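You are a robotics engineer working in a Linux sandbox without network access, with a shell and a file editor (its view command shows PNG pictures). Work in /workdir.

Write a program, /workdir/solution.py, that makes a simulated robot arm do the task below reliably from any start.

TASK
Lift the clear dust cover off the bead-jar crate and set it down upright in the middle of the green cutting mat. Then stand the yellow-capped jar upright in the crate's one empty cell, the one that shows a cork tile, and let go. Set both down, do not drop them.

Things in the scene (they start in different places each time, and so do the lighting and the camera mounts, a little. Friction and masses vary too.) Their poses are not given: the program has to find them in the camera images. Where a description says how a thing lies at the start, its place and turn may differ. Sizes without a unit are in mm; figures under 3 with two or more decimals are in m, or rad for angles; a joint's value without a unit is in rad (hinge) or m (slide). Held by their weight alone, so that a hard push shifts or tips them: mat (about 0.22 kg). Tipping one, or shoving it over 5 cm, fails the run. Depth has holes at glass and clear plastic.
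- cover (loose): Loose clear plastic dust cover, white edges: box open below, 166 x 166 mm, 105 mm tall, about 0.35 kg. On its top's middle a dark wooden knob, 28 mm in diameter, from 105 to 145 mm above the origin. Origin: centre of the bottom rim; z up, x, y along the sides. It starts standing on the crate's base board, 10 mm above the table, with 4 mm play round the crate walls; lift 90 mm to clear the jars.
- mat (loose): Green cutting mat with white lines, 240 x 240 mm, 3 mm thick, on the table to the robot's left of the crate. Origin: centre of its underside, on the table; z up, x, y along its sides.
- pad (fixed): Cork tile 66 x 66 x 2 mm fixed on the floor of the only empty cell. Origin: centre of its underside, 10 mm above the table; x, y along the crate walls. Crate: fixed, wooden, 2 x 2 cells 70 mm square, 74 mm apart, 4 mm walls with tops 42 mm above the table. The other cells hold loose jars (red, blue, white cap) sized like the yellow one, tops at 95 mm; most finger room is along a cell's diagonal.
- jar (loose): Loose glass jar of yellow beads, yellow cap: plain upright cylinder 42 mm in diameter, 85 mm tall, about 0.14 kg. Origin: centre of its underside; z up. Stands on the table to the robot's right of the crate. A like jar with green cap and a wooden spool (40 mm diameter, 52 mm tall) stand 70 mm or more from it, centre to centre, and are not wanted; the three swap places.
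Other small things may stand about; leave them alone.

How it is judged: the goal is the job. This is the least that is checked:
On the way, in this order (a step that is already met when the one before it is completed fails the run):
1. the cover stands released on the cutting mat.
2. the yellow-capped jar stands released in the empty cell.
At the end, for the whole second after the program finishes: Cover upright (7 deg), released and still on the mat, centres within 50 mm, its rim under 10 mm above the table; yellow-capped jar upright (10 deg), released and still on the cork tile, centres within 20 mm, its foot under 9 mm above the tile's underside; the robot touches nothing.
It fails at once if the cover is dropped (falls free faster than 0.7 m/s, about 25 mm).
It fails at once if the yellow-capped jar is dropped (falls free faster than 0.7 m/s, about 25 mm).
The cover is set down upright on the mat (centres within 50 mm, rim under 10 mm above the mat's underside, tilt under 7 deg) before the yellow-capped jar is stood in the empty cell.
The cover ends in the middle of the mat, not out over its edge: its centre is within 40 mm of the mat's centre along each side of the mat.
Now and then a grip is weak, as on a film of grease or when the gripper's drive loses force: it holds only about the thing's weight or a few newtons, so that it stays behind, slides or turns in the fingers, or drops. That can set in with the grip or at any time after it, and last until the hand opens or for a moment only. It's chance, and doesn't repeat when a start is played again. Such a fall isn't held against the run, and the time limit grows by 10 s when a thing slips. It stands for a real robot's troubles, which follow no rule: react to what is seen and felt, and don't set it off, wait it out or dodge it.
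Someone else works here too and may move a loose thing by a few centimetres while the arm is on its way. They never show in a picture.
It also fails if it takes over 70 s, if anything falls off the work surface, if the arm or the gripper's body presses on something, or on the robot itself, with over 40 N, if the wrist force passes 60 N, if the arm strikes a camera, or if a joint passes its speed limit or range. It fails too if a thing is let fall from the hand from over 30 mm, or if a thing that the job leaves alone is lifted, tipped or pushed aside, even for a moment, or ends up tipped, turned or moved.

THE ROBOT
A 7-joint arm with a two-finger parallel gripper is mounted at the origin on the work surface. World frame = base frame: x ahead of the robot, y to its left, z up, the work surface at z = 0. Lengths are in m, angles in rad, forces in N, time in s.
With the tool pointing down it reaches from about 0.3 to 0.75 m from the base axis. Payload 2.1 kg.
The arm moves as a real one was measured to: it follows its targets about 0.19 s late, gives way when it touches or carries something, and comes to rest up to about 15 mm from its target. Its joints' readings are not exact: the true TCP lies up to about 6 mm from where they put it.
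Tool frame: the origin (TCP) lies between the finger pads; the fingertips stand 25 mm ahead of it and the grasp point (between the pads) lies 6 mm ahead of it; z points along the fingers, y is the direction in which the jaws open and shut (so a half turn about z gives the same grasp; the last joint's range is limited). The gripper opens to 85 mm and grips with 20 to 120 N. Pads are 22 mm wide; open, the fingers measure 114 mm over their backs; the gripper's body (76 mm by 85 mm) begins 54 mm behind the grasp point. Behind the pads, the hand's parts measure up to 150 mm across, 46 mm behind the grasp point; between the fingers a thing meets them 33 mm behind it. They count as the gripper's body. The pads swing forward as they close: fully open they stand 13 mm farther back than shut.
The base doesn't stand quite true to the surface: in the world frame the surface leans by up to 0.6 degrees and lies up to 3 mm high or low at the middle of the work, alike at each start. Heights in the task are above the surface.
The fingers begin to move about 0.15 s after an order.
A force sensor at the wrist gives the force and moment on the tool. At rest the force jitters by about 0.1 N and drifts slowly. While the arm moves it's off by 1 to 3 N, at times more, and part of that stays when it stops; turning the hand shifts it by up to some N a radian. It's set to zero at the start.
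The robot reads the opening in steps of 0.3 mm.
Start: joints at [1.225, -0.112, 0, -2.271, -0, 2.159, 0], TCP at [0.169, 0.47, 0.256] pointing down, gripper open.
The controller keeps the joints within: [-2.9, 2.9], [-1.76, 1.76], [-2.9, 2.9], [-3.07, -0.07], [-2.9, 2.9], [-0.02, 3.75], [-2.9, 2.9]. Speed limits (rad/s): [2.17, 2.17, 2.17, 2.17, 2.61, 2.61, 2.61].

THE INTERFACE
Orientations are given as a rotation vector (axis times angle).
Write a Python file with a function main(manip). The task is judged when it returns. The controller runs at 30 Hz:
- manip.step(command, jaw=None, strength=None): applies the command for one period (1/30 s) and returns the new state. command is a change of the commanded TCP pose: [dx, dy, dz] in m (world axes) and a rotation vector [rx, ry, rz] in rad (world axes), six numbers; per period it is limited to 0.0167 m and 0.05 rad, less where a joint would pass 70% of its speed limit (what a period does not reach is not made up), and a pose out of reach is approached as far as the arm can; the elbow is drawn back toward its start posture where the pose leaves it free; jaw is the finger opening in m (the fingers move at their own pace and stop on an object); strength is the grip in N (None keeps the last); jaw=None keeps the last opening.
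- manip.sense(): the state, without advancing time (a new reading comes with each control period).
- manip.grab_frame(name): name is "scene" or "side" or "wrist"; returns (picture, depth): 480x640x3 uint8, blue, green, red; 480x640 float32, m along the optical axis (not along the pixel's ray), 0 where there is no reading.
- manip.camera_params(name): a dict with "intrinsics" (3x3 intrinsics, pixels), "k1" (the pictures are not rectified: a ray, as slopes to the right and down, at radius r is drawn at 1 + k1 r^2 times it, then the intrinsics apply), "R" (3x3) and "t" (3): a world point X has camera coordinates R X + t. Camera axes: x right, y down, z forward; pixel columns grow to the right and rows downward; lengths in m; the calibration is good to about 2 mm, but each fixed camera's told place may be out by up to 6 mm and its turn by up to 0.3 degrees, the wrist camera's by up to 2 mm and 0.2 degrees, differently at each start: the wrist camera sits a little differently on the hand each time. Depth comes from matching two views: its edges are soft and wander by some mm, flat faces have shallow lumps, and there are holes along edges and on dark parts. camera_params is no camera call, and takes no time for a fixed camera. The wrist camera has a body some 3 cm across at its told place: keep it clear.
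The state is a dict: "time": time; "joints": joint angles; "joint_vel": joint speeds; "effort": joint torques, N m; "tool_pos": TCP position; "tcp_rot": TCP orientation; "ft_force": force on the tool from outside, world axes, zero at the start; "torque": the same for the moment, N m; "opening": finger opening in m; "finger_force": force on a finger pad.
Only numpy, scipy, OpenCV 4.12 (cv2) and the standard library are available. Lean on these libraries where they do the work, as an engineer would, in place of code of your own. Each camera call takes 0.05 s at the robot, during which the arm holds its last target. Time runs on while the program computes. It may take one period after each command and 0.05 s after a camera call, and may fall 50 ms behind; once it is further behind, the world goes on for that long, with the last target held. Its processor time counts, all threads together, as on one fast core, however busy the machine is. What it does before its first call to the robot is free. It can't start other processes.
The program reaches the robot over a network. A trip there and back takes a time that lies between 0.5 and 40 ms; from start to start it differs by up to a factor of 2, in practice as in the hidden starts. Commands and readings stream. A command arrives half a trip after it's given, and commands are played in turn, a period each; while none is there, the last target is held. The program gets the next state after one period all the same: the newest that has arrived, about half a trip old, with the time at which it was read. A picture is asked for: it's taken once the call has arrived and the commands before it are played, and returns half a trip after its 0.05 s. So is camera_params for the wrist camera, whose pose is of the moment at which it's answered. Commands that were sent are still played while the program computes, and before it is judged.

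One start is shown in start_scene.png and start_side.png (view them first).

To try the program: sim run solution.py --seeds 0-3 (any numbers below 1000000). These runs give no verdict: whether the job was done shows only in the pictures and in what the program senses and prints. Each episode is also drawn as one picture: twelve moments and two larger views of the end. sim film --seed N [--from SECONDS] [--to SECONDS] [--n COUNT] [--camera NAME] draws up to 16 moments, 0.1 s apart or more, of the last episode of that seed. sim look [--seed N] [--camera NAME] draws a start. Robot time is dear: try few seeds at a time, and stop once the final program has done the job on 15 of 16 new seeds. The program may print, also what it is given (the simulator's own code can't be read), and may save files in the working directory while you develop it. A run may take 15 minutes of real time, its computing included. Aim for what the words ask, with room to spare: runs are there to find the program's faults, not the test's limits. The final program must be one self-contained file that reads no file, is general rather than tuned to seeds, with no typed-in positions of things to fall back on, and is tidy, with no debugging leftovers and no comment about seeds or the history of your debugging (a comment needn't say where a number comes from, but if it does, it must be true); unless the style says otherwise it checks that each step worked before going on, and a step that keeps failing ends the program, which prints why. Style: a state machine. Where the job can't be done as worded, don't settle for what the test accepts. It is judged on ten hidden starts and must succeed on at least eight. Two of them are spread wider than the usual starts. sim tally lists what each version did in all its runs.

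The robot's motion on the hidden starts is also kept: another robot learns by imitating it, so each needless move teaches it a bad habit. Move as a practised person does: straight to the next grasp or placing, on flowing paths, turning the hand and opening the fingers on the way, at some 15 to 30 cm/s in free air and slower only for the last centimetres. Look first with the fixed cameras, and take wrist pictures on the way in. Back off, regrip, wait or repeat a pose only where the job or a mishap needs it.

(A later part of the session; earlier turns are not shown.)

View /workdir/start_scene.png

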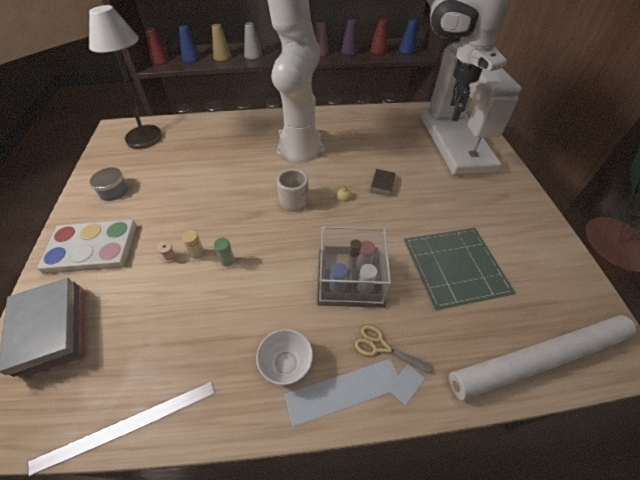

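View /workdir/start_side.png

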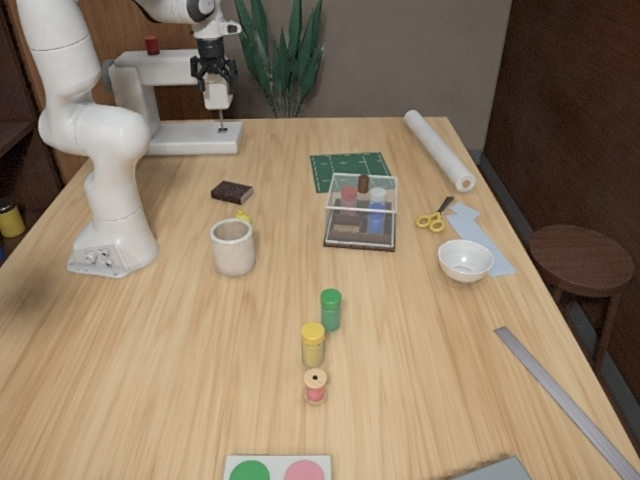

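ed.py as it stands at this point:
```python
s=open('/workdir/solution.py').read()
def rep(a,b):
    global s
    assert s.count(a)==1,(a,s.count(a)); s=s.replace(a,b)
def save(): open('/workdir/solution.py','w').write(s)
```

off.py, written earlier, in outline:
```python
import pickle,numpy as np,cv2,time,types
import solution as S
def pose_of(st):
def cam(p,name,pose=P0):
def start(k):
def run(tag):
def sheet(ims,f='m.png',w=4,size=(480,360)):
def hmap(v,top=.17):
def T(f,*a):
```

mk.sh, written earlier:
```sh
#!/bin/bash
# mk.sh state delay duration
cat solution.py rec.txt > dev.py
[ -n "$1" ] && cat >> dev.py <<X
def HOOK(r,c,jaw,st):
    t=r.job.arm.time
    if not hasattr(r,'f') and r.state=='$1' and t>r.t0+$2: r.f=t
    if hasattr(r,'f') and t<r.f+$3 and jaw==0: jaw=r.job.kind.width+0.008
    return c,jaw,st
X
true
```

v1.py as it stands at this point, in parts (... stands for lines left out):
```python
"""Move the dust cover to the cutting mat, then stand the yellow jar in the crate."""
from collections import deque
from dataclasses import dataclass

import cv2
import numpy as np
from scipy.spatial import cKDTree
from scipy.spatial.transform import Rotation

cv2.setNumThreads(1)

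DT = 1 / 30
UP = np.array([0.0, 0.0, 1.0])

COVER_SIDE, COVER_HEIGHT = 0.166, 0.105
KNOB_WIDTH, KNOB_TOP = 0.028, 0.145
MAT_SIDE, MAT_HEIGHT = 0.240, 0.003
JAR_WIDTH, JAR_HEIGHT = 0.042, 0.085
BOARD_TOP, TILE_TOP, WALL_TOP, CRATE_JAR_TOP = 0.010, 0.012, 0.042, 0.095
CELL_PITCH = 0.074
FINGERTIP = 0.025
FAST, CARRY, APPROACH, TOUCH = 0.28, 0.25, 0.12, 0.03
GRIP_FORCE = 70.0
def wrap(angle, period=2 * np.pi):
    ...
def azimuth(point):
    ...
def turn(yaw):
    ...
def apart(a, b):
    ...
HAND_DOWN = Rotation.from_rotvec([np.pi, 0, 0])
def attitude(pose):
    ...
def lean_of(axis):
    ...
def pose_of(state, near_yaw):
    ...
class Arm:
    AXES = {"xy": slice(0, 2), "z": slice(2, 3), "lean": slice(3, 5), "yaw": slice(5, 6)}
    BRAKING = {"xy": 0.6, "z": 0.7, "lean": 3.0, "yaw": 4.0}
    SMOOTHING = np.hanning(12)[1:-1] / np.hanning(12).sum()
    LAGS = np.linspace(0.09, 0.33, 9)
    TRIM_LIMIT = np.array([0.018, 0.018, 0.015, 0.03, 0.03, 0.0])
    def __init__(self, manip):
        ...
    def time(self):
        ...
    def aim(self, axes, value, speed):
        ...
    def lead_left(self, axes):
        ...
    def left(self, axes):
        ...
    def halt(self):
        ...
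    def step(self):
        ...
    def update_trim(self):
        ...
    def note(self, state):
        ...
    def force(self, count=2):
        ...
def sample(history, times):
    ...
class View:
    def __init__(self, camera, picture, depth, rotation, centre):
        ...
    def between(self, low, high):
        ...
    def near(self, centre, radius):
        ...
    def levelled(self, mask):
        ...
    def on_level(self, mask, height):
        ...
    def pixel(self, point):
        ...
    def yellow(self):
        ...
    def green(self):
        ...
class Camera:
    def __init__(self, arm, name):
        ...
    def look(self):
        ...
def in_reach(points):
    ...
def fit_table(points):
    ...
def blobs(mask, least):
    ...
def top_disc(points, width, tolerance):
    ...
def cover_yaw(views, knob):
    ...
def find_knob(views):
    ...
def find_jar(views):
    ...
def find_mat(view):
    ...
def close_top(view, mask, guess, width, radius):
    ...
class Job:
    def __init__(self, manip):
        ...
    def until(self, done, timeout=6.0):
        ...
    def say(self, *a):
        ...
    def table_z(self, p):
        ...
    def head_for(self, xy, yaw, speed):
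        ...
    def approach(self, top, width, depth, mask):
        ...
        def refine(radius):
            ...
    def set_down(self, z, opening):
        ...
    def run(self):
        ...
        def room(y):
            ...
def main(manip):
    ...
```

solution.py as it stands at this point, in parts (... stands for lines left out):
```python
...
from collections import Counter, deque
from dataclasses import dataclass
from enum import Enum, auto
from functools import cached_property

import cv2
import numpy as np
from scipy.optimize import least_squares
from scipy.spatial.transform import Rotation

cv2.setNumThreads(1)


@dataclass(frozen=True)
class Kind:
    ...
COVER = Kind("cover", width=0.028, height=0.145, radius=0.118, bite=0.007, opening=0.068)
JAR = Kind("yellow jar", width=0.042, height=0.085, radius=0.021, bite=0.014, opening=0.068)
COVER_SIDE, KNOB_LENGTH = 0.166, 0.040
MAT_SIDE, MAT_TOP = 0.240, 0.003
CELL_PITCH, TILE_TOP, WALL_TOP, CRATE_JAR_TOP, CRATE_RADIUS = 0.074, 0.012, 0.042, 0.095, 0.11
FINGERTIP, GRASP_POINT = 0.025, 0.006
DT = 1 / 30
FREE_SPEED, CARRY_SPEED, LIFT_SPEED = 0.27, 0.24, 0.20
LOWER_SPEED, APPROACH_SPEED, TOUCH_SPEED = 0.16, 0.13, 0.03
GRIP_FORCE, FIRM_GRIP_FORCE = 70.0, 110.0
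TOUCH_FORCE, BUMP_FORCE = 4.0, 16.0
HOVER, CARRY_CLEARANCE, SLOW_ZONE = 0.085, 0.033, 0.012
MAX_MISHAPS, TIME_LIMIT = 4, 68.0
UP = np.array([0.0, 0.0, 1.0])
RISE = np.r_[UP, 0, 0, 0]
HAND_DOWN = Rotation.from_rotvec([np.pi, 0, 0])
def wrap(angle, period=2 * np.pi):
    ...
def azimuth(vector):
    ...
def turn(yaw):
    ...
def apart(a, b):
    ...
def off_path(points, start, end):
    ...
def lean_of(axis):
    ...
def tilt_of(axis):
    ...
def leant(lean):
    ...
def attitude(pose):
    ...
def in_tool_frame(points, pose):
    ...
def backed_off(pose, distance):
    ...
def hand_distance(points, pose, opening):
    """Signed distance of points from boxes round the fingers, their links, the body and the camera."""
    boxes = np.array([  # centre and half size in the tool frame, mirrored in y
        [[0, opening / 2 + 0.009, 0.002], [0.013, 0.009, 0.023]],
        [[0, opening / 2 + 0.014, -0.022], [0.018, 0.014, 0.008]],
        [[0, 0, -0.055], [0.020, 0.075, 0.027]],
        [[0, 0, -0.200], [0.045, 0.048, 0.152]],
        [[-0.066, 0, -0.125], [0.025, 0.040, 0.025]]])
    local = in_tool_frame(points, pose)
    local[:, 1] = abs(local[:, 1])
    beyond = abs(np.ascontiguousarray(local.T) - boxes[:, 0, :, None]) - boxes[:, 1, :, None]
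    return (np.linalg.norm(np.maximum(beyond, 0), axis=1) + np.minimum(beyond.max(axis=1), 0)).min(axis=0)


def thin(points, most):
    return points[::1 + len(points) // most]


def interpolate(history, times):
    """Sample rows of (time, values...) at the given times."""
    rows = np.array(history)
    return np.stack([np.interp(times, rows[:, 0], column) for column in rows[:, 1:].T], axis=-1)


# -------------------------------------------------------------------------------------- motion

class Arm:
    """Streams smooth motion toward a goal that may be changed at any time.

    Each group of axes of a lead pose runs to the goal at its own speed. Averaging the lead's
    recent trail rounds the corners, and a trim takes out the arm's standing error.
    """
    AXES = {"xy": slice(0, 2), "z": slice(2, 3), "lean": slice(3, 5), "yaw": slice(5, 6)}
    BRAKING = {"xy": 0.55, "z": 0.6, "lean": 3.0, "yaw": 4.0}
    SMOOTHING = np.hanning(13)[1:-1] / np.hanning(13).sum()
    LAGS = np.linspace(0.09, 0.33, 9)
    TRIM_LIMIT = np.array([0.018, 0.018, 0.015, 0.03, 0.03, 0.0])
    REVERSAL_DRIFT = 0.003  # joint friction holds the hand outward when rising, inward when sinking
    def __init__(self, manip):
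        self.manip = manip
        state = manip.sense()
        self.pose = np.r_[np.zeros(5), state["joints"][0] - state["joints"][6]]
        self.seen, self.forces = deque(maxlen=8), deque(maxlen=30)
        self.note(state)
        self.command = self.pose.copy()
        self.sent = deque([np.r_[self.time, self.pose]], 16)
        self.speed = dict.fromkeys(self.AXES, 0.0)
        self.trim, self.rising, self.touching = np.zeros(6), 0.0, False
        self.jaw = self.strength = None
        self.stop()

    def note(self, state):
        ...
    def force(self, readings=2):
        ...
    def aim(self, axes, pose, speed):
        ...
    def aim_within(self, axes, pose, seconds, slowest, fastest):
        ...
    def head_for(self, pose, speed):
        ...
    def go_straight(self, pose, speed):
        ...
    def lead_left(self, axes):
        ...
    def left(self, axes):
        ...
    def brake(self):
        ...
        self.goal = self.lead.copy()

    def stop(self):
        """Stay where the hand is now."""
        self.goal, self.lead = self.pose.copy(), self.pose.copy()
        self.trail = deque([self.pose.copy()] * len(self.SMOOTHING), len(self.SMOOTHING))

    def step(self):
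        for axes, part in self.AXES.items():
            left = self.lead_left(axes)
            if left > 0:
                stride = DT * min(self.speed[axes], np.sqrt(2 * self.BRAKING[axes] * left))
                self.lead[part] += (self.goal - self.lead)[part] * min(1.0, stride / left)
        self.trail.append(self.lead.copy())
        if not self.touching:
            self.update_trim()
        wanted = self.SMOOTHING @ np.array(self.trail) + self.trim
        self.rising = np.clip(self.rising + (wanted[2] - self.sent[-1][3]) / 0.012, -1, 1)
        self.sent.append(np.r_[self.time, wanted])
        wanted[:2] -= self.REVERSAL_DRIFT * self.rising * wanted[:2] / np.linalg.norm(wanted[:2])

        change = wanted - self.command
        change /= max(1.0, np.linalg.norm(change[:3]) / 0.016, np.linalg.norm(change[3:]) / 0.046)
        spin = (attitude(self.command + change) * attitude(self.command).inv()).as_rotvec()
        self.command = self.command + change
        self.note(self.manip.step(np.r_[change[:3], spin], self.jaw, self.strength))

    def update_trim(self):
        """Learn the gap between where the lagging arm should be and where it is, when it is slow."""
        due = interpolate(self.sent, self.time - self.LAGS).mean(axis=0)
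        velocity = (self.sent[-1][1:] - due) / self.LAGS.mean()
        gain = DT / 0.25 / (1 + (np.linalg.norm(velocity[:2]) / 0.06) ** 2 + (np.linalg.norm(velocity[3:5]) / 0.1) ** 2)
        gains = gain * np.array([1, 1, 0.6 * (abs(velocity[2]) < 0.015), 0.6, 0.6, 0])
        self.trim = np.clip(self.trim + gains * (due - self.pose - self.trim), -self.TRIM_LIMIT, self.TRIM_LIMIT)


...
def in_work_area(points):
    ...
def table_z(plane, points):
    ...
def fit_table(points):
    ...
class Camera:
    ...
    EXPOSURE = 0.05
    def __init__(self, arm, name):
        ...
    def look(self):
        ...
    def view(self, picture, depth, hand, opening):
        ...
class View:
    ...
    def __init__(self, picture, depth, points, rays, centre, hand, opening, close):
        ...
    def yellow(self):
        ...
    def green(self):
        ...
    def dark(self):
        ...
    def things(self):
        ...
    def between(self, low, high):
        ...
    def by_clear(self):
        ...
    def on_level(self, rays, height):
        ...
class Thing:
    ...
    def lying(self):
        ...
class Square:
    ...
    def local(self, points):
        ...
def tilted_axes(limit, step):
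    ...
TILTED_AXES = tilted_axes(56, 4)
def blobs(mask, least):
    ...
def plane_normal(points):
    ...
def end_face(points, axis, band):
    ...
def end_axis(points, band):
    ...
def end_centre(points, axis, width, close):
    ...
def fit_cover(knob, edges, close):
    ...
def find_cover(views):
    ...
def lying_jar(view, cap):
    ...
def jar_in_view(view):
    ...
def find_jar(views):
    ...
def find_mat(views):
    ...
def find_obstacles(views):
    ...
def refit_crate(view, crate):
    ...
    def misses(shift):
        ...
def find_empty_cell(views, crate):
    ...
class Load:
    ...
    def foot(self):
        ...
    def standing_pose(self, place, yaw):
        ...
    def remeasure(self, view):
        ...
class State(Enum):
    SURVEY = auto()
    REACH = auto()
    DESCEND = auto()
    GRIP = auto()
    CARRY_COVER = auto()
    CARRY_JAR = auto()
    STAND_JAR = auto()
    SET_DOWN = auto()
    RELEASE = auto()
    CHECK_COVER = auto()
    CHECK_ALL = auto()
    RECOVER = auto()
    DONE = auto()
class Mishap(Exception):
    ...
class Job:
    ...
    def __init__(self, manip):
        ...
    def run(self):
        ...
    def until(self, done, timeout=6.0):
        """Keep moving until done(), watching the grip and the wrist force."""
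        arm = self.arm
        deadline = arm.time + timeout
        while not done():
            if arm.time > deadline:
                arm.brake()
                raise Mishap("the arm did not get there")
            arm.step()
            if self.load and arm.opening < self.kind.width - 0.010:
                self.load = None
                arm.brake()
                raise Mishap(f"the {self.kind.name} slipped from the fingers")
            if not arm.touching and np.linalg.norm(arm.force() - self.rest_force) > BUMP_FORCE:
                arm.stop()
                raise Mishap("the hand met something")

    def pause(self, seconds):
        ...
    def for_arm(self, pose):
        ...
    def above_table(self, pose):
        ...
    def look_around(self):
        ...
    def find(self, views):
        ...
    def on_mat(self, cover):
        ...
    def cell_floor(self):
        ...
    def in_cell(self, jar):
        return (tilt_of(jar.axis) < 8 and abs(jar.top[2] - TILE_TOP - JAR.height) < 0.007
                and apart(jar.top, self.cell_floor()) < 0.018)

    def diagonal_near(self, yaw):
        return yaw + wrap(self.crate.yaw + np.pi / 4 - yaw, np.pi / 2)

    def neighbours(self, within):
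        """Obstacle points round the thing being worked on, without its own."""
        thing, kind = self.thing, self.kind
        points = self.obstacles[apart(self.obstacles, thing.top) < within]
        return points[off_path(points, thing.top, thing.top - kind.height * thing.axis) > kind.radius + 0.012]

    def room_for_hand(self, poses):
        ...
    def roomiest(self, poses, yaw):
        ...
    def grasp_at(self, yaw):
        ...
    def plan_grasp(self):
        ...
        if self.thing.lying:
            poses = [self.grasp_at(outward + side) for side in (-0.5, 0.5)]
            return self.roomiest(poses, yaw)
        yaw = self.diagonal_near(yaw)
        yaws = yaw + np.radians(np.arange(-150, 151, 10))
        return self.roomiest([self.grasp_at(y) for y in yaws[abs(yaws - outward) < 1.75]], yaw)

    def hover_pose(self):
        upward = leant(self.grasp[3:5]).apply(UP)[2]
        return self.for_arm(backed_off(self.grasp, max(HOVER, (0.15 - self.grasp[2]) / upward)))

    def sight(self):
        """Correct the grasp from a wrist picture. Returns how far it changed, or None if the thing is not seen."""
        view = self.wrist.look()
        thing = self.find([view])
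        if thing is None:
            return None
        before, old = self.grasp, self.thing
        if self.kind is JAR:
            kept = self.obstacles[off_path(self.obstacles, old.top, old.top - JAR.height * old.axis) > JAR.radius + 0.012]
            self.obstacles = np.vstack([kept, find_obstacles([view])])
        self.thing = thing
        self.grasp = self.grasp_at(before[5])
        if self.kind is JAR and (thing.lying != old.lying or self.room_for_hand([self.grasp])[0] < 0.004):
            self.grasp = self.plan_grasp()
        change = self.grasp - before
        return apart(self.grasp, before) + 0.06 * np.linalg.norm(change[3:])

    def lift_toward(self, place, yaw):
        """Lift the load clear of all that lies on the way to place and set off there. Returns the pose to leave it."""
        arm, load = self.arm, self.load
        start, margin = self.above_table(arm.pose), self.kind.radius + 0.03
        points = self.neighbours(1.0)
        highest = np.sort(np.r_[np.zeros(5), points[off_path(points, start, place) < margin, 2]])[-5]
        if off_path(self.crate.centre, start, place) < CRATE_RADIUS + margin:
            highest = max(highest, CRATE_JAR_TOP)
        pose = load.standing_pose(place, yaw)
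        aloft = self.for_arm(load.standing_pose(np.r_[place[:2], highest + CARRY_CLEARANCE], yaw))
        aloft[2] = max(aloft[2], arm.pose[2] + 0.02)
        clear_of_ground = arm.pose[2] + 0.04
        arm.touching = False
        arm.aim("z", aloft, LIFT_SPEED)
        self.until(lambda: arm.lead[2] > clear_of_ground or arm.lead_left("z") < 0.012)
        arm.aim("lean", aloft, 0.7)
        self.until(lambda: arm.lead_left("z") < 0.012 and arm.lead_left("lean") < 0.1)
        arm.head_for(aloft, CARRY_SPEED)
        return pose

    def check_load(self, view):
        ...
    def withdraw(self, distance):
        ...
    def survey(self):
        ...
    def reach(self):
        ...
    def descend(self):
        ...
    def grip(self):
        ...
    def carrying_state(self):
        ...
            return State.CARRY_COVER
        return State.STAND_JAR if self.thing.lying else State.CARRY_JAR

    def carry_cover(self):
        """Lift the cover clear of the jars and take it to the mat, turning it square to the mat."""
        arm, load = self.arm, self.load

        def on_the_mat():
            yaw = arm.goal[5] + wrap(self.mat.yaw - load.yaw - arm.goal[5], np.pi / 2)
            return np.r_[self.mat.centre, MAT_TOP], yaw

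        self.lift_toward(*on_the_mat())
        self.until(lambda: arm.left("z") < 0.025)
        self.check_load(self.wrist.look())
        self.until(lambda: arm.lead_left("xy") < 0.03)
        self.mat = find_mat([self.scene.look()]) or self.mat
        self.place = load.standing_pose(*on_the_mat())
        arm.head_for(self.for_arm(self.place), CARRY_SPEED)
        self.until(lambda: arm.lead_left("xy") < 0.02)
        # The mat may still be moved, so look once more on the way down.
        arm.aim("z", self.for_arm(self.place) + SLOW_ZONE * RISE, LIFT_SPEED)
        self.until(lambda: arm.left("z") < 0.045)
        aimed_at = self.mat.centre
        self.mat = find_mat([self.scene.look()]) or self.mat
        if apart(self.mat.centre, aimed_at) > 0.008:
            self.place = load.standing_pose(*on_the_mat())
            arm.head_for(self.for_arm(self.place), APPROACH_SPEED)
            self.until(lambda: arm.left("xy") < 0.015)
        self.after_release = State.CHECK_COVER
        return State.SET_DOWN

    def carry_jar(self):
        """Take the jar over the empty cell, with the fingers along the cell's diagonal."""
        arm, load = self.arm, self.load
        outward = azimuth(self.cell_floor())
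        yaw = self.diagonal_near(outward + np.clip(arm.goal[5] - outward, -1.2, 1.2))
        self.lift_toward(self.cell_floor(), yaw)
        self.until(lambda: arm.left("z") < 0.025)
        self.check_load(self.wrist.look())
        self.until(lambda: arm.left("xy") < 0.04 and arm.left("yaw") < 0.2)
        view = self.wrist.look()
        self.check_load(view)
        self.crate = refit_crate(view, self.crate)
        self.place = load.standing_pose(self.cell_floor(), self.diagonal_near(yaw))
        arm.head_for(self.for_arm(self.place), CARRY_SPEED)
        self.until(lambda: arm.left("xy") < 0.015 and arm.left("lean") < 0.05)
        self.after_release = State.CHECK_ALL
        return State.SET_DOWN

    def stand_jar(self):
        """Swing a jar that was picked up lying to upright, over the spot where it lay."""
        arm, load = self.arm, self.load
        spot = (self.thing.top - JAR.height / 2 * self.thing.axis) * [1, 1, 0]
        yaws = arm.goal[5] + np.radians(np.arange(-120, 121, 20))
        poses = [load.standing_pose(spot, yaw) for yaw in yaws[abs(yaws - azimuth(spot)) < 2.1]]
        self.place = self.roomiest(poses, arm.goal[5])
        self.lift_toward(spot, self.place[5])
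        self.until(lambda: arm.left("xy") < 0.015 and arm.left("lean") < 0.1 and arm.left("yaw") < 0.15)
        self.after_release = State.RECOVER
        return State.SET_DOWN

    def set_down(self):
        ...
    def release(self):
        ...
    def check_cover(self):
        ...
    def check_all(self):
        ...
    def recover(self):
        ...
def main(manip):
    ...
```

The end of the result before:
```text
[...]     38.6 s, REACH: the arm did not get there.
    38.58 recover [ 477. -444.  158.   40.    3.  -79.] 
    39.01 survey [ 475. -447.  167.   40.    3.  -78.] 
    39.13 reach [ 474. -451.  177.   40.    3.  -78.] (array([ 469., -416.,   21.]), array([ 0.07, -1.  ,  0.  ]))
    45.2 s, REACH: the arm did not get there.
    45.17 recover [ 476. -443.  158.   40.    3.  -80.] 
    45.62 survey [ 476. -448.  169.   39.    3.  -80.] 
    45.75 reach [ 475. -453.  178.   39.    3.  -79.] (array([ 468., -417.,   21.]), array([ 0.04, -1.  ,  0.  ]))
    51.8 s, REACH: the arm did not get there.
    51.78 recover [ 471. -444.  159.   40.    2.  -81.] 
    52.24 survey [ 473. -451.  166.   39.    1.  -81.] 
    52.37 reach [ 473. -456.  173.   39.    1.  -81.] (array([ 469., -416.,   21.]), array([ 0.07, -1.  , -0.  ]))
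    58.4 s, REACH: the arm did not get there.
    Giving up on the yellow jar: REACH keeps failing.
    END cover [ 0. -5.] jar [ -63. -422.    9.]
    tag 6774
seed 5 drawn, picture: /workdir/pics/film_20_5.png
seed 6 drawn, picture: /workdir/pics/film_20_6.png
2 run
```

```bash
cd /workdir; sim film --seed 6 --from 13.8 --to 21 --n 12 --camera side; ls -la data/r*; python3 - <<'E'
import pickle,numpy as np
np.set_printoptions(precision=2,suppress=True,linewidth=200)
import pickletools
for tag in (26,6774):
    # the log is pickled first, so it can be salvaged from the truncated file
    import io
    class U(pickle._Unpickler): pass
    u=U(open(f'data/r{tag}.pkl','rb'))
    try:u.load()
    except Exception as e: pass
    log=next(v for v in u.memo.values() if isinstance(v,list) and len(v)>300)
    for c,j,s in log[::8]:
        if 15<s['time']<22: print(round(s['time'],2),s['tool_pos']*1e3,s['joints'],abs(s['joint_vel']).max().round(2),c[:3]*1e3)
E
```

View /workdir/pics/part_0_4.png

```text
picture: /workdir/pics/part_1_6.png
-rw-r--r-- 1 agent agent 60593030 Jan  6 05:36 data/r132.pkl
-rw-r--r-- 1 agent agent 67108864 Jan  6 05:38 data/r26.pkl
-rw-r--r-- 1 agent agent 43304832 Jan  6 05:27 data/r3079.pkl
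-rw-r--r-- 1 agent agent 41167699 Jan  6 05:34 data/r4060.pkl
-rw-r--r-- 1 agent agent 43353366 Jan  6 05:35 data/r5179.pkl
-rw-r--r-- 1 agent agent 41173839 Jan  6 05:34 data/r6209.pkl
-rw-r--r-- 1 agent agent 67108864 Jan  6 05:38 data/r6774.pkl
15.26 [504.82 -91.72 207.41] [-0.22 -0.    0.04 -2.28  0.01  2.27 -0.79] 0.03 [ 0.39 -0.15 -0.  ]
15.77 [505.76 -93.78 207.86] [-0.22 -0.    0.03 -2.28  0.01  2.27 -0.79] 0.08 [ 3.63 -5.69 -0.01]
16.03 [ 516.76 -123.92  213.15] [-0.24  0.05 -0.   -2.18  0.03  2.2  -0.72] 0.88 [ 4.98 -7.73 -0.87]
16.3 [ 549.19 -188.71  216.47] [-0.31  0.27 -0.06 -1.86  0.11  1.97 -0.61] 1.41 [ 5.13 -7.81 -1.47]
16.57 [ 581.98 -239.05  201.44] [-0.37  0.54 -0.09 -1.48  0.17  1.73 -0.46] 1.4 [ 4.83 -7.74 -1.47]
16.83 [ 597.45 -264.84  180.83] [-0.41  0.79 -0.1  -1.12  0.2   1.5  -0.34] 1.25 [ 4.76 -7.67 -1.47]
17.1 [ 603.56 -269.16  158.61] [-0.47  1.   -0.01 -0.81  0.15  1.31 -0.2 ] 1.17 [ 2.9  -4.61 -0.85]
17.37 [ 598.15 -289.83  168.93] [-0.55  1.12  0.11 -0.58  0.05  1.19 -0.04] 0.42 [ 2.69 -1.18 -0.14]
17.63 [ 592.08 -301.96  162.33] [-0.58  1.16  0.15 -0.52  0.04  1.16 -0.02] 0.09 [ 0.    0.   -0.13]
17.9 [ 589.53 -297.42  159.01] [-0.58  1.17  0.16 -0.51  0.03  1.15 -0.01] 0.05 [ 0.    0.   -0.01]
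18.17 [ 589.76 -296.86  158.98] [-0.58  1.17  0.16 -0.51  0.03  1.15 -0.01] 0.0 [ 0.    0.   -0.01]
18.43 [ 589.76 -296.86  158.98] [-0.58  1.17  0.16 -0.51  0.03  1.15 -0.01] 0.0 [ 0.    0.   -0.01]
18.7 [ 589.75 -296.86  158.98] [-0.58  1.17  0.16 -0.51  0.03  1.15 -0.01] 0.0 [ 0.    0.   -0.01]
18.97 [ 589.47 -297.37  158.88] [-0.58  1.17  0.16 -0.51  0.03  1.15 -0.01] 0.01 [ 0.  0. -0.]
19.23 [ 589.03 -298.15  158.73] [-0.58  1.17  0.16 -0.51  0.03  1.15 -0.01] 0.01 [-0.    0.    0.01]
19.5 [ 588.76 -298.58  158.57] [-0.58  1.17  0.16 -0.51  0.03  1.15 -0.01] 0.01 [-0.    0.    0.02]
19.77 [ 588.61 -298.78  158.4 ] [-0.58  1.17  0.16 -0.51  0.03  1.15 -0.01] 0.01 [-0.01  0.    0.03]
20.03 [ 588.41 -299.09  158.23] [-0.58  1.17  0.15 -0.51  0.03  1.15 -0.01] 0.01 [-0.01  0.    0.03]
20.3 [ 588.21 -299.38  158.07] [-0.58  1.17  0.15 -0.51  0.03  1.15 -0.01] 0.01 [-0.01  0.01  0.04]
20.57 [ 588.02 -299.66  157.91] [-0.58  1.17  0.15 -0.51  0.03  1.15 -0.01] 0.01 [-0.01  0.01  0.05]
20.83 [ 587.98 -299.68  157.8 ] [-0.58  1.17  0.15 -0.51  0.03  1.15 -0.01] 0.01 [-0.01  0.01  0.06]
21.1 [ 588.   -299.61  157.74] [-0.58  1.17  0.14 -0.51  0.03  1.15 -0.01] 0.01 [-0.01  0.01  0.06]
21.37 [ 588.04 -299.52  157.68] [-0.57  1.17  0.14 -0.51  0.03  1.15 -0.01] 0.01 [-0.01  0.01  0.07]
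21.63 [ 588.08 -299.45  157.69] [-0.57  1.17  0.14 -0.51  0.04  1.15 -0.01] 0.01 [-0.01  0.01  0.07]
21.9 [ 588.24 -299.49  158.28] [-0.57  1.17  0.14 -0.51  0.04  1.15 -0.01] 0.01 [ 0.01 -0.03  0.08]
15.1 [ 487.48 -145.37  210.27] [-0.34 -0.02  0.05 -2.29  0.01  2.26  0.54] 0.02 [ 0.26 -0.21  0.07]
15.61 [ 486.83 -147.5   210.27] [-0.34 -0.02  0.05 -2.29  0.01  2.26  0.54] 0.0 [ 0.23 -2.42  0.08]
15.88 [ 484.84 -162.79  212.34] [-0.35 -0.02  0.02 -2.28  0.02  2.26  0.54] 0.32 [-0.42 -8.99 -0.22]
16.14 [ 473.83 -230.69  216.91] [-0.44  0.06 -0.06 -2.17  0.15  2.15  0.43] 0.69 [-0.12 -9.2  -1.6 ]
16.41 [ 467.71 -303.83  208.89] [-0.56  0.23 -0.11 -1.94  0.27  1.97  0.35] 1.03 [-0.16 -9.26 -1.6 ]
16.68 [ 466.54 -371.84  196.88] [-0.7   0.48 -0.12 -1.61  0.35  1.73  0.35] 1.38 [-0.49 -8.97 -1.6 ]
16.94 [ 460.11 -424.07  179.3 ] [-0.8   0.74 -0.12 -1.25  0.4   1.48  0.4 ] 1.29 [-0.28 -5.72 -1.2 ]
17.21 [ 456.27 -440.24  151.47] [-0.87  0.98 -0.09 -0.93  0.43  1.27  0.48] 1.15 [ 0.41 -2.21  0.16]
17.48 [ 479.69 -450.19  151.57] [-0.93  1.14  0.06 -0.63  0.34  1.19  0.56] 0.77 [-0.73  0.11  0.62]
17.81 [ 474.17 -467.49  181.06] [-0.99  1.16  0.15 -0.53  0.29  1.15  0.58] 0.2 [-0.25 -0.25 -1.58]
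18.07 [ 471.8  -466.32  167.22] [-1.    1.17  0.16 -0.56  0.28  1.16  0.58] 0.54 [-0.34  2.98 -3.14]
18.34 [ 477.35 -454.35  137.44] [-1.    1.08  0.16 -0.79  0.28  1.31  0.55] 0.99 [-0.69  2.98 -3.14]
18.61 [ 471.51 -430.7   114.57] [-1.    0.98  0.17 -1.04  0.28  1.43  0.52] 0.81 [-0.54  2.98 -3.14]
18.93 [ 462.28 -400.42   86.62] [-1.    0.9   0.17 -1.25  0.28  1.56  0.5 ] 0.46 [-0.19  2.98 -3.15]
19.2 [ 458.37 -379.91   65.89] [-0.99  0.87  0.18 -1.37  0.28  1.64  0.49] 0.42 [ 0.13  1.84 -1.96]
19.53 [ 456.59 -358.4    45.52] [-0.98  0.85  0.19 -1.45  0.28  1.71  0.48] 0.07 [ 0.39  0.   -0.35]
19.8 [ 457.13 -358.95   46.2 ] [-0.98  0.85  0.19 -1.46  0.28  1.72  0.48] 0.03 [ 0.27  0.   -0.34]
20.07 [ 457.9  -359.26   44.93] [-0.98  0.85  0.19 -1.46  0.28  1.72  0.48] 0.03 [ 0.23  0.   -0.27]
20.33 [ 458.91 -358.88   43.88] [-0.98  0.85  0.19 -1.46  0.28  1.73  0.48] 0.02 [ 0.15  0.   -0.22]
20.6 [ 459.72 -358.64   43.13] [-0.98  0.85  0.19 -1.47  0.28  1.74  0.48] 0.02 [ 0.09  0.   -0.18]
20.87 [ 460.13 -358.44   42.45] [-0.98  0.85  0.19 -1.47  0.28  1.74  0.48] 0.01 [ 0.06  0.   -0.14]
21.13 [ 460.35 -358.27   41.92] [-0.98  0.85  0.19 -1.47  0.29  1.74  0.48] 0.01 [ 0.04  0.   -0.11]
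21.4 [ 460.48 -358.14   41.53] [-0.98  0.85  0.19 -1.47  0.29  1.74  0.47] 0.01 [ 0.03  0.   -0.09]
21.67 [ 460.61 -358.05   41.14] [-0.98  0.85  0.19 -1.47  0.29  1.75  0.47] 0.0 [ 0.02  0.   -0.07]
21.93 [ 460.73 -357.93   40.52] [-0.98  0.85  0.19 -1.47  0.29  1.75  0.47] 0.0 [ 0.01  0.   -0.03]
```

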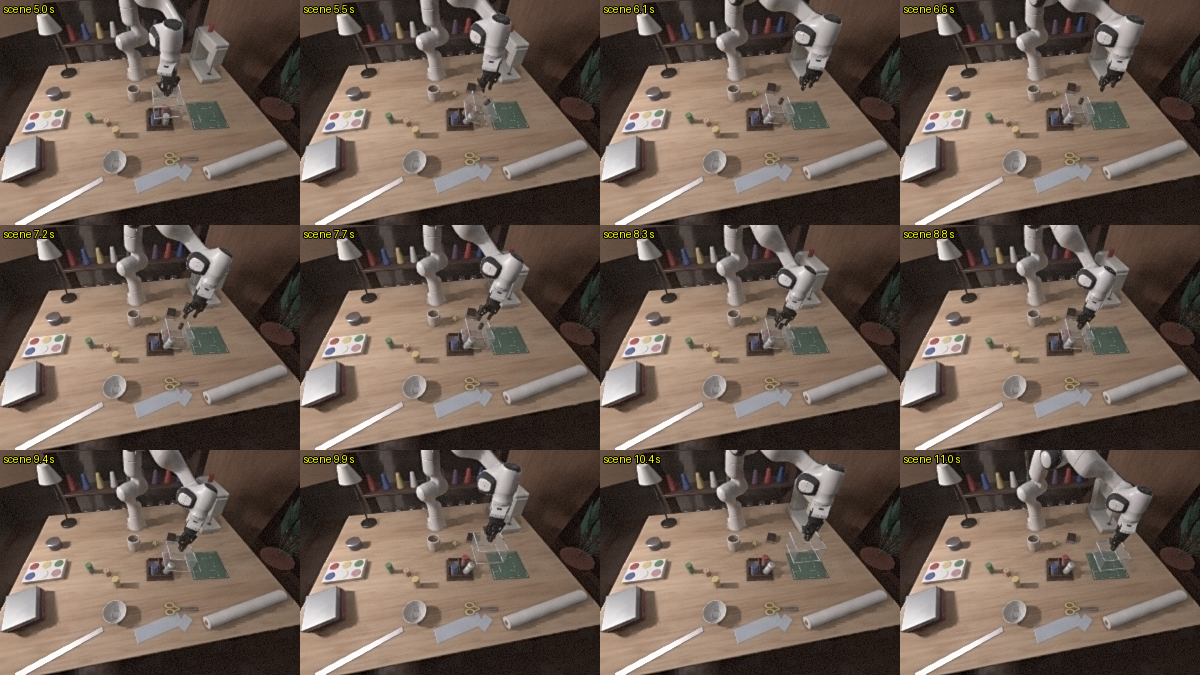

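View /workdir/pics/part_1_6.png

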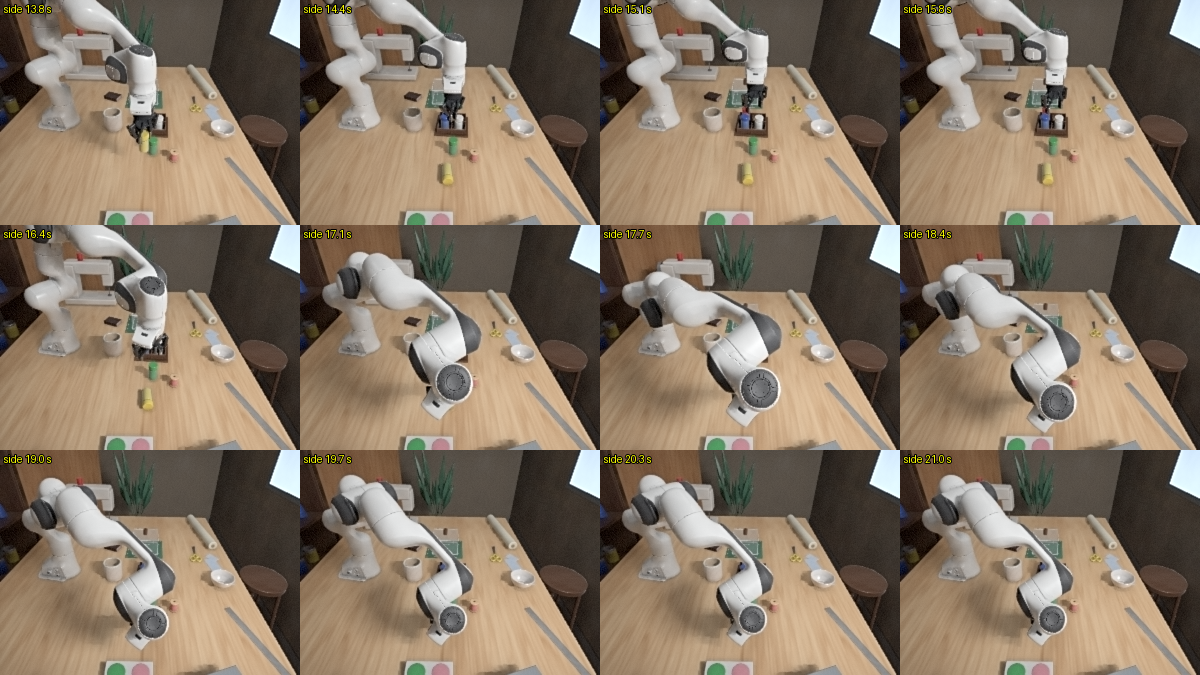

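```bash
cd /workdir; python3 - <<'E'
from ed import *
rep('''def thin(points''','''def elbow_bend(pose):
    """About how far the elbow is bent from straight in this pose; 0 if the pose is out of reach."""
    upper_arm, forearm, shoulder_height, wrist_offset, hand_length = 0.327, 0.393, 0.333, 0.088, 0.262
    back = leant(pose[3:5]).apply(UP)
    span = pose[:3] + hand_length * back - shoulder_height * UP
    reach = np.hypot(span @ back, np.linalg.norm(np.cross(span, back)) - wrist_offset)
    return np.arccos(np.clip((reach ** 2 - upper_arm ** 2 - forearm ** 2) / (2 * upper_arm * forearm), -1, 1))


def comfortable(pose):
    """Whether a leaning hand neither stretches the arm nor lines up with the forearm."""
    inward_lean = -leant(pose[3:5]).apply(UP)[:2] @ pose[:2] / np.linalg.norm(pose[:2])
    return elbow_bend(backed_off(pose, 0.15)) > 0.6 and inward_lean < 0.45


def thin(points''')
rep('''        for axes, part in self.AXES.items():
            left = self.lead_left(axes)
            if left > 0:
                stride = DT * min(self.speed[axes], np.sqrt(2 * self.BRAKING[axes] * left))
                self.lead[part] += (self.goal - self.lead)[part] * min(1.0, stride / left)
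        self.trail.append(self.lead.copy())
''','''        self.advance_lead()
        self.trail.append(self.lead.copy())
''')
rep('''    def update_trim(self):''','''    def advance_lead(self):
        """Move the lead one period on, more slowly where a stretched arm would have to race its elbow."""
        stride = self.goal - self.lead
        for axes, part in self.AXES.items():
            left = max(self.lead_left(axes), 1e-9)
            stride[part] *= min(1.0, DT * min(self.speed[axes], np.sqrt(2 * self.BRAKING[axes] * left)) / left)
        bend, next_bend = elbow_bend(self.lead), elbow_bend(self.lead + stride)
        if next_bend >= min(bend, self.LEAST_BEND):
            self.lead += stride / max(1.0, abs(next_bend - bend) / (self.ELBOW_SPEED * DT))

    def update_trim(self):''')
rep('''    REVERSAL_DRIFT =''','''    ELBOW_SPEED, LEAST_BEND = 1.1, 0.25
    REVERSAL_DRIFT =''')
rep("[0.018, 0.018, 0.015, 0.03, 0.03, 0.0]","[0.025, 0.025, 0.02, 0.05, 0.05, 0.0]")
rep('''    def step(self):''','''    def restart(self):
        """Start afresh from rest, as the controller drops any part of a command that it cannot follow."""
        self.stop()
        self.command, self.trim, self.rising = self.pose.copy(), np.zeros(6), 0.0
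        self.sent = deque([np.r_[self.time, self.pose]], 16)

    def step(self):''')
rep('''        self.command = self.pose.copy()
        self.sent = deque([np.r_[self.time, self.pose]], 16)
        self.speed = dict.fromkeys(self.AXES, 0.0)
        self.trim, self.rising, self.touching = np.zeros(6), 0.0, False
        self.jaw = self.strength = None
        self.stop()
''','''        self.speed = dict.fromkeys(self.AXES, 0.0)
        self.jaw = self.strength = None
        self.touching = False
        self.restart()
''')
rep('''                arm.brake()
                raise Mishap("the arm did not get there")''','''                arm.restart()
                raise Mishap("the step did not finish")''')
rep('''the body and the camera."""''','''the body, the camera and the wrist."""''')
rep('''        [[-0.066, 0, -0.125], [0.025, 0.040, 0.025]]])''','''        [[-0.066, 0, -0.125], [0.025, 0.040, 0.025]],
        [[0, 0, -0.290], [0.090, 0.090, 0.090]]])''')
a=s=open('solution.py').read() and None
import ed
i=ed.s.index('    def neighbours(self');j=ed.s.index('    def hover_pose')
ed.s=ed.s[:i]+'''    def others(self):
        """The obstacle points that are not on the thing being worked on."""
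        thing, kind = self.thing, self.kind
        return self.obstacles[off_path(self.obstacles, thing.top, thing.top - kind.height * thing.axis) > kind.radius + 0.012]

    def room_for_hand(self, poses):
        """For each of some poses at one spot, how far the open hand stays from other things."""
        tops = self.others()
        tops = thin(tops[apart(tops, poses[0]) < 0.12 + 0.25 * np.linalg.norm(poses[0][3:5])], 400)
        points = np.vstack([tops * [1, 1, share] for share in (1, 0.7, 0.4)])  # glass under a cap gives no depth
        if len(points) < 9:
            return np.full(len(poses), np.inf)
        return np.array([np.sort(hand_distance(points, pose, self.kind.opening))[3] for pose in poses])

    def roomiest(self, poses, yaw):
        """The pose with room enough that is nearest to this yaw."""
        room = self.room_for_hand(poses) if poses else [-np.inf]
        if max(room) < -0.003:
            raise Mishap(f"there is no room for the hand round the {self.kind.name}")
        return poses[np.argmax(np.minimum(room, 0.022) - 0.005 * abs(np.array(poses)[:, 5] - yaw))]

    def free_spot(self, near):
        """An open place on the table, in easy reach and close to near."""
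        bearings = azimuth(near) + np.linspace(-0.6, 0.6, 21)
        spots = np.array([[r * np.cos(b), r * np.sin(b), 0] for r in np.arange(0.42, 0.59, 0.02) for b in bearings])
        spots = spots[spots[:, 0] > 0.25]
        room = cKDTree(self.others()[:, :2]).query(spots[:, :2])[0]
        return spots[np.argmax(np.minimum(room, 0.11) - 0.15 * apart(spots, near))]

    def grasp_at(self, yaw, leaning=False):
        """The hand pose that takes the thing with the hand at or near this yaw.

        A hand that takes a lying jar leaning half way toward its cap can stand it up by leaning the other way.
        """
        thing = self.thing
        if not thing.lying:
            return np.r_[thing.top - self.kind.bite * thing.axis, lean_of(thing.axis), yaw]
        back = (UP + thing.axis) / np.sqrt(2) if leaning else UP
        pads = thing.top - (0.028 if leaning else JAR.height / 2) * thing.axis + 0.007 * UP
        return np.r_[pads + GRASP_POINT * back, lean_of(back), yaw + wrap(azimuth(thing.axis) - yaw, np.pi)]

    def plan_grasp(self):
        outward = azimuth(self.thing.top)
        yaw = outward + np.clip(self.arm.goal[5] - outward, -0.5, 0.5)
        if self.kind is COVER:
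            return self.grasp_at(yaw if self.cover_moved else outward)
        if self.thing.lying:
            pose = self.grasp_at(outward, leaning=True)
            if comfortable(pose) and self.room_for_hand([pose])[0] > 0.006:
                return pose
            return self.roomiest([self.grasp_at(outward)], outward)
        yaw = self.diagonal_near(yaw)
        yaws = yaw + np.radians(np.arange(-150, 151, 10))
        return self.roomiest([self.grasp_at(y) for y in yaws[abs(yaws - outward) < 1.75]], yaw)

'''+ed.s[j:]
rep("(0.15 - self.grasp[2])","(0.135 - self.grasp[2])")
rep("from scipy.spatial.transform","from scipy.spatial import cKDTree\nfrom scipy.spatial.transform")
rep('''        before, old = self.grasp, self.thing
        if self.kind is JAR:
            kept = self.obstacles[off_path(self.obstacles, old.top, old.top - JAR.height * old.axis) > JAR.radius + 0.012]
            self.obstacles = np.vstack([kept, find_obstacles([view])])
        self.thing = thing
        self.grasp = self.grasp_at(before[5])
        if self.kind is JAR and (thing.lying != old.lying or self.room_for_hand([self.grasp])[0] < 0.004):
''','''        before, was_lying = self.grasp, self.thing.lying
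        if self.kind is JAR:
            self.obstacles = np.vstack([self.others(), find_obstacles([view])])
        self.thing = thing
        self.grasp = self.grasp_at(before[5], leaning=before[3:5].any())
        if self.kind is JAR and (thing.lying != was_lying or self.room_for_hand([self.grasp])[0] < 0.003):
''')
i=ed.s.index('    def lift_toward');j=ed.s.index('        aloft[2] = max')
ed.s=ed.s[:i]+'''    def lift_toward(self, pose):
        """Lift the load clear of all that lies on the way, and set off to above the pose in which to leave it."""
        arm = self.arm
        start, margin, points = self.above_table(arm.pose), self.kind.radius + 0.03, self.others()
        highest = np.sort(np.r_[np.zeros(5), points[off_path(points, start, pose) < margin, 2]])[-5]
        if off_path(self.crate.centre, start, pose) < CRATE_RADIUS + margin:
            highest = max(highest, CRATE_JAR_TOP)
        foot_height = (pose[:3] + attitude(pose).apply(self.load.foot))[2] - JAR.radius * (self.after_release is State.RECOVER)
        aloft = self.for_arm(pose) + (highest + CARRY_CLEARANCE - max(foot_height, 0)) * RISE
'''+ed.s[j:]
rep('''        foot_height = (pose[:3] + attitude(pose).apply(self.load.foot))[2] - JAR.radius * (self.after_release is State.RECOVER)
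        aloft = self.for_arm(pose) + (highest + CARRY_CLEARANCE - max(foot_height, 0)) * RISE
''','''        aloft = self.for_arm(pose) + (highest + CARRY_CLEARANCE - floor) * RISE
''')
rep('def lift_toward(self, pose):','def lift_toward(self, pose, floor):')
rep('and set off to above the pose in which to leave it."""','and set off to above the pose that sets it on floor."""')
rep('''        arm.head_for(aloft, CARRY_SPEED)
        return pose
''','''        arm.head_for(aloft, CARRY_SPEED)
''')
rep('''            return np.r_[self.mat.centre, MAT_TOP], yaw

        self.lift_toward(*on_the_mat())''','''            return load.standing_pose(np.r_[self.mat.centre, MAT_TOP], yaw)

        self.lift_toward(on_the_mat(), MAT_TOP)''')
ed.s=ed.s.replace('load.standing_pose(*on_the_mat())','on_the_mat()')
rep('self.lift_toward(self.cell_floor(), yaw)','self.lift_toward(load.standing_pose(self.cell_floor(), yaw), TILE_TOP)')
i=ed.s.index('    def stand_jar');j=ed.s.index('''        self.until(lambda: arm.left("xy") < 0.015 and arm.left("lean") < 0.1''')
ed.s=ed.s[:i]+'''    def right_jar(self):
        """Stand a fallen jar up on an open spot; or, if the hand could not lean for that, lay it there crosswise."""
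        arm, spot = self.arm, self.free_spot(self.thing.top)
        outward = azimuth(spot)
        if self.grasp[3:5].any():
            poses = [self.load.standing_pose(spot, outward + side) for side in np.linspace(-1.9, 1.9, 21)]
            poses = list(filter(comfortable, poses))
        else:
            poses = [np.r_[spot[:2], self.grasp[2:5], outward + side] for side in (-np.pi / 2, np.pi / 2)]
        self.place = self.roomiest(poses, arm.goal[5])
        self.lift_toward(self.place, 0.0)
'''+ed.s[j:]
ed.s=ed.s.replace('STAND_JAR','RIGHT_JAR')
rep('4, 68.0','4, 80.0')
rep("        points = self.neighbours(1.0)\n","") if 'neighbours(1.0)' in ed.s else None
save()
s=open('rec.txt').read()
s=s.replace("(p,d),self.table","(p,d.astype(np.float32)),self.table").replace("r.pics,r.par","r.pics[-28:],r.par")
open('rec.txt','w').write(s)
E
rm data/r26.pkl data/r6774.pkl; python3 - <<'E'
from off import *
for tag in (5179,132):
  log=pickle.load(open(f'data/r{tag}.pkl','rb'))[0]
  print([(round(S.elbow_bend(pose_of(s)),2),round(-s['joints'][3]-.467,2)) for c,j,s in log[::50]])
print(S.elbow_bend(np.r_[.5897,-.2969,.159,np.radians([23,22,-27])]))
E
./mk.sh carry_jar 1.0 0.3; sim run dev.py --seeds 5-6
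```

```text
[(np.float64(1.79), np.float64(1.8)), (np.float64(1.93), np.float64(1.94)), (np.float64(1.44), np.float64(1.44)), (np.float64(1.42), np.float64(1.42)), (np.float64(1.26), np.float64(1.26)), (np.float64(1.3), np.float64(1.31)), (np.float64(1.9), np.float64(1.91)), (np.float64(1.6), np.float64(1.6)), (np.float64(1.58), np.float64(1.59)), (np.float64(1.77), np.float64(1.78)), (np.float64(1.59), np.float64(1.59)), (np.float64(1.58), np.float64(1.58))]
[(np.float64(1.79), np.float64(1.8)), (np.float64(1.96), np.float64(1.96)), (np.float64(1.82), np.float64(1.82)), (np.float64(1.59), np.float64(1.59)), (np.float64(1.49), np.float64(1.49)), (np.float64(1.65), np.float64(1.65)), (np.float64(1.13), np.float64(1.13)), (np.float64(1.1), np.float64(1.11)), (np.float64(1.62), np.float64(1.63)), (np.float64(1.49), np.float64(1.49)), (np.float64(1.59), np.float64(1.6)), (np.float64(2.01), np.float64(2.01)), (np.float64(2.0), np.float64(2.0))]
0.0
seed 5: ran (40.81 s, 0.29 s of it while the program computed)
  peaks (forces smoothed over 0.04 s; joint_speed as a share of its limit): {'wrist_N': 7.65, 'joint_speed': 0.7}
  printed:
    0.00 survey [170. 471. 257.   0.  -0.  70.] 
    0.13 reach [170. 471. 257.   0.  -0.  70.] (array([435.,  45., 153.]), array([0., 0., 1.]))
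    2.32 descend [414.  68. 239.   1.   0.  10.] (array([434.,  50., 155.]), array([0., 0., 1.]))
    3.45 grip [436.  50. 157.  -1.   0.   6.] (array([435.,  51., 154.]), array([0., 0., 1.]))
    3.92 carry_cover [436.  50. 155.  -0.   0.   6.] 
    6.82 set_down [487. 407. 188.   0.   1.  14.] 
    7.55 release [492. 407. 149.  -0.   1.  14.] 
    7.84 check_cover [494. 408. 149.  -0.   0.  14.] 
    8.33 reach [498. 409. 166.   0.  -0.  14.] (array([ 604., -308.,   85.]), array([0., 0., 1.]))
    11.27 descend [ 590. -277.  170.   -1.   -1.   33.] (array([ 603., -308.,   85.]), array([0., 0., 1.]))
    12.40 grip [ 603. -306.   82.    0.    1.   34.] (array([ 603., -306.,   85.]), array([0., 0., 1.]))
    12.77 carry_jar [ 605. -306.   79.    1.    0.   33.] 
    14.4 s, CARRY_JAR: the yellow jar slipped from the fingers.
    14.43 recover [ 550. -170.  203.    1.    1.   34.] 
    15.36 survey [505. -93. 208.   0.   0.  34.] 
    15.48 reach [506. -93. 208.   0.   0.  34.] (array([ 649., -341.,   21.]), array([ 0.62, -0.78, -0.  ]))
    17.00 descend [ 622. -313.  143.   -1.   -1.  -33.] (array([ 652., -343.,   21.]), array([ 0.6, -0.8, -0. ]))
    18.30 grip [ 626. -308.   45.    0.    1.  -52.] (array([ 650., -340.,   21.]), array([ 0.61, -0.79, -0.  ]))
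    18.67 right_jar [ 629. -309.   44.    1.    0.  -52.] 
    19.97 set_down [ 556. -172.   67.   -0.    1.  -99.] 
    21.10 release [ 550. -171.   42.    0.   -0. -106.] 
    21.37 recover [ 551. -170.   43.    0.   -0. -106.] 
    22.80 survey [ 545. -169.  178.    0.   -1. -105.] 
    22.93 reach [ 545. -169.  178.    0.   -1. -105.] (array([ 539., -210.,   21.]), array([-0.32, -0.95,  0.  ]))
    24.25 descend [ 509. -286.  145.   34.  -10. -109.] (array([ 538., -212.,   21.]), array([-0.28, -0.96,  0.  ]))
    25.92 grip [ 545. -189.   42.   43.  -12. -106.] (array([ 538., -213.,   21.]), array([-0.29, -0.96,  0.  ]))
    26.28 right_jar [ 546. -190.   41.   43.  -12. -106.] 
    29.28 set_down [ 551. -134.   97.  -42.    8. -101.] 
    30.12 release [ 567. -138.   72.  -45.    9. -100.] 
    30.38 recover [ 569. -141.   73.  -45.    9. -101.] 
    31.45 survey [ 589.  -43.  165.  -46.    8. -100.] 
    31.57 reach [ 591.  -37.  172.  -46.    8. -100.] (array([ 562., -155.,   84.]), array([0., 0., 1.]))
    32.90 descend [ 565. -158.  160.   -8.    3.  -57.] (array([ 563., -151.,   85.]), array([0., 0., 1.]))
    34.06 grip [ 561. -152.   82.   -0.    1.  -56.] (array([ 562., -152.,   85.]), array([0., 0., 1.]))
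    34.42 carry_jar [ 562. -151.   80.    0.    0.  -56.] 
    36.22 set_down [473.  -4. 204.   1.   2. -55.] 
    37.85 release [464.   7.  91.   0.   0. -55.] 
    38.12 check_all [464.   7.  91.   0.   0. -55.] 
    Done at 39.1 s.
    END cover [ 0. -7.] jar [-1.  0. 84.]
    tag 26
seed 6: ran (19.0 s, 0.3 s of it while the program computed)
  peaks (forces smoothed over 0.04 s; joint_speed as a share of its limit): {'wrist_N': 5.91, 'joint_speed': 0.22}
  printed:
    0.00 survey [170. 471. 257.   0.  -0.  70.] 
    0.13 reach [170. 471. 257.   0.  -0.  70.] (array([486., -35., 153.]), array([0., 0., 1.]))
    2.76 descend [474. -30. 236.  -0.  -0.  -3.] (array([485., -35., 154.]), array([0., 0., 1.]))
    3.86 grip [485. -35. 159.  -0.   0.  -4.] (array([484., -34., 154.]), array([0., 0., 1.]))
    4.33 carry_cover [486. -35. 156.  -0.   0.  -4.] 
    7.02 set_down [441. 269. 193.   0.   1.  -1.] 
    7.78 release [442. 268. 149.   0.   1.  -1.] 
    8.07 check_cover [443. 268. 149.   0.   1.  -1.] 
    8.57 reach [447. 268. 167.   0.   0.  -1.] (array([ 442., -364.,   85.]), array([0., 0., 1.]))
    11.32 descend [ 435. -354.  172.   -1.   -0.  -48.] (array([ 438., -366.,   85.]), array([0., 0., 1.]))
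    12.49 grip [ 440. -367.   84.    0.    1.  -49.] (array([ 439., -366.,   85.]), array([0., 0., 1.]))
    12.86 carry_jar [ 440. -367.   81.    0.    0.  -49.] 
    14.5 s, CARRY_JAR: the yellow jar slipped from the fingers.
    14.52 recover [ 476. -219.  207.    1.   -0.  -48.] 
    15.44 survey [ 488. -140.  209.    0.    0.  -48.] 
    15.57 reach [ 488. -140.  209.    0.    0.  -48.] (array([ 575., -246.,   21.]), array([ 0.95,  0.3 , -0.  ]))
    15.6 s, REACH: there is no room for the hand round the yellow jar.
    15.57 recover [ 488. -140.  209.    0.    0.  -48.] 
    15.99 survey [ 488. -140.  209.    0.    0.  -48.] 
    16.11 reach [ 489. -141.  210.    0.    0.  -48.] (array([ 575., -244.,   21.]), array([ 0.94,  0.33, -0.  ]))
    16.1 s, REACH: there is no room for the hand round the yellow jar.
    16.11 recover [ 489. -141.  210.    0.    0.  -48.] 
    16.62 survey [ 490. -141.  210.    0.    0.  -48.] 
    16.75 reach [ 490. -141.  211.    0.    0.  -48.] (array([ 575., -246.,   21.]), array([ 0.95,  0.31, -0.  ]))
    16.8 s, REACH: there is no room for the hand round the yellow jar.
    16.75 recover [ 490. -141.  211.    0.    0.  -48.] 
    17.26 survey [ 491. -141.  211.    0.    0.  -48.] 
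    17.38 reach [ 491. -141.  211.   -0.   -0.  -48.] (array([ 574., -246.,   21.]), array([ 0.95,  0.3 , -0.  ]))
    17.4 s, REACH: there is no room for the hand round the yellow jar.
    Giving up on the yellow jar: REACH keeps failing.
    END cover [ 1. -3.] jar [  56. -228.    9.]
    tag 6774
seed 5 drawn, picture: /workdir/pics/film_22_5.png
seed 6 drawn, picture: /workdir/pics/film_22_6.png
2 run
```

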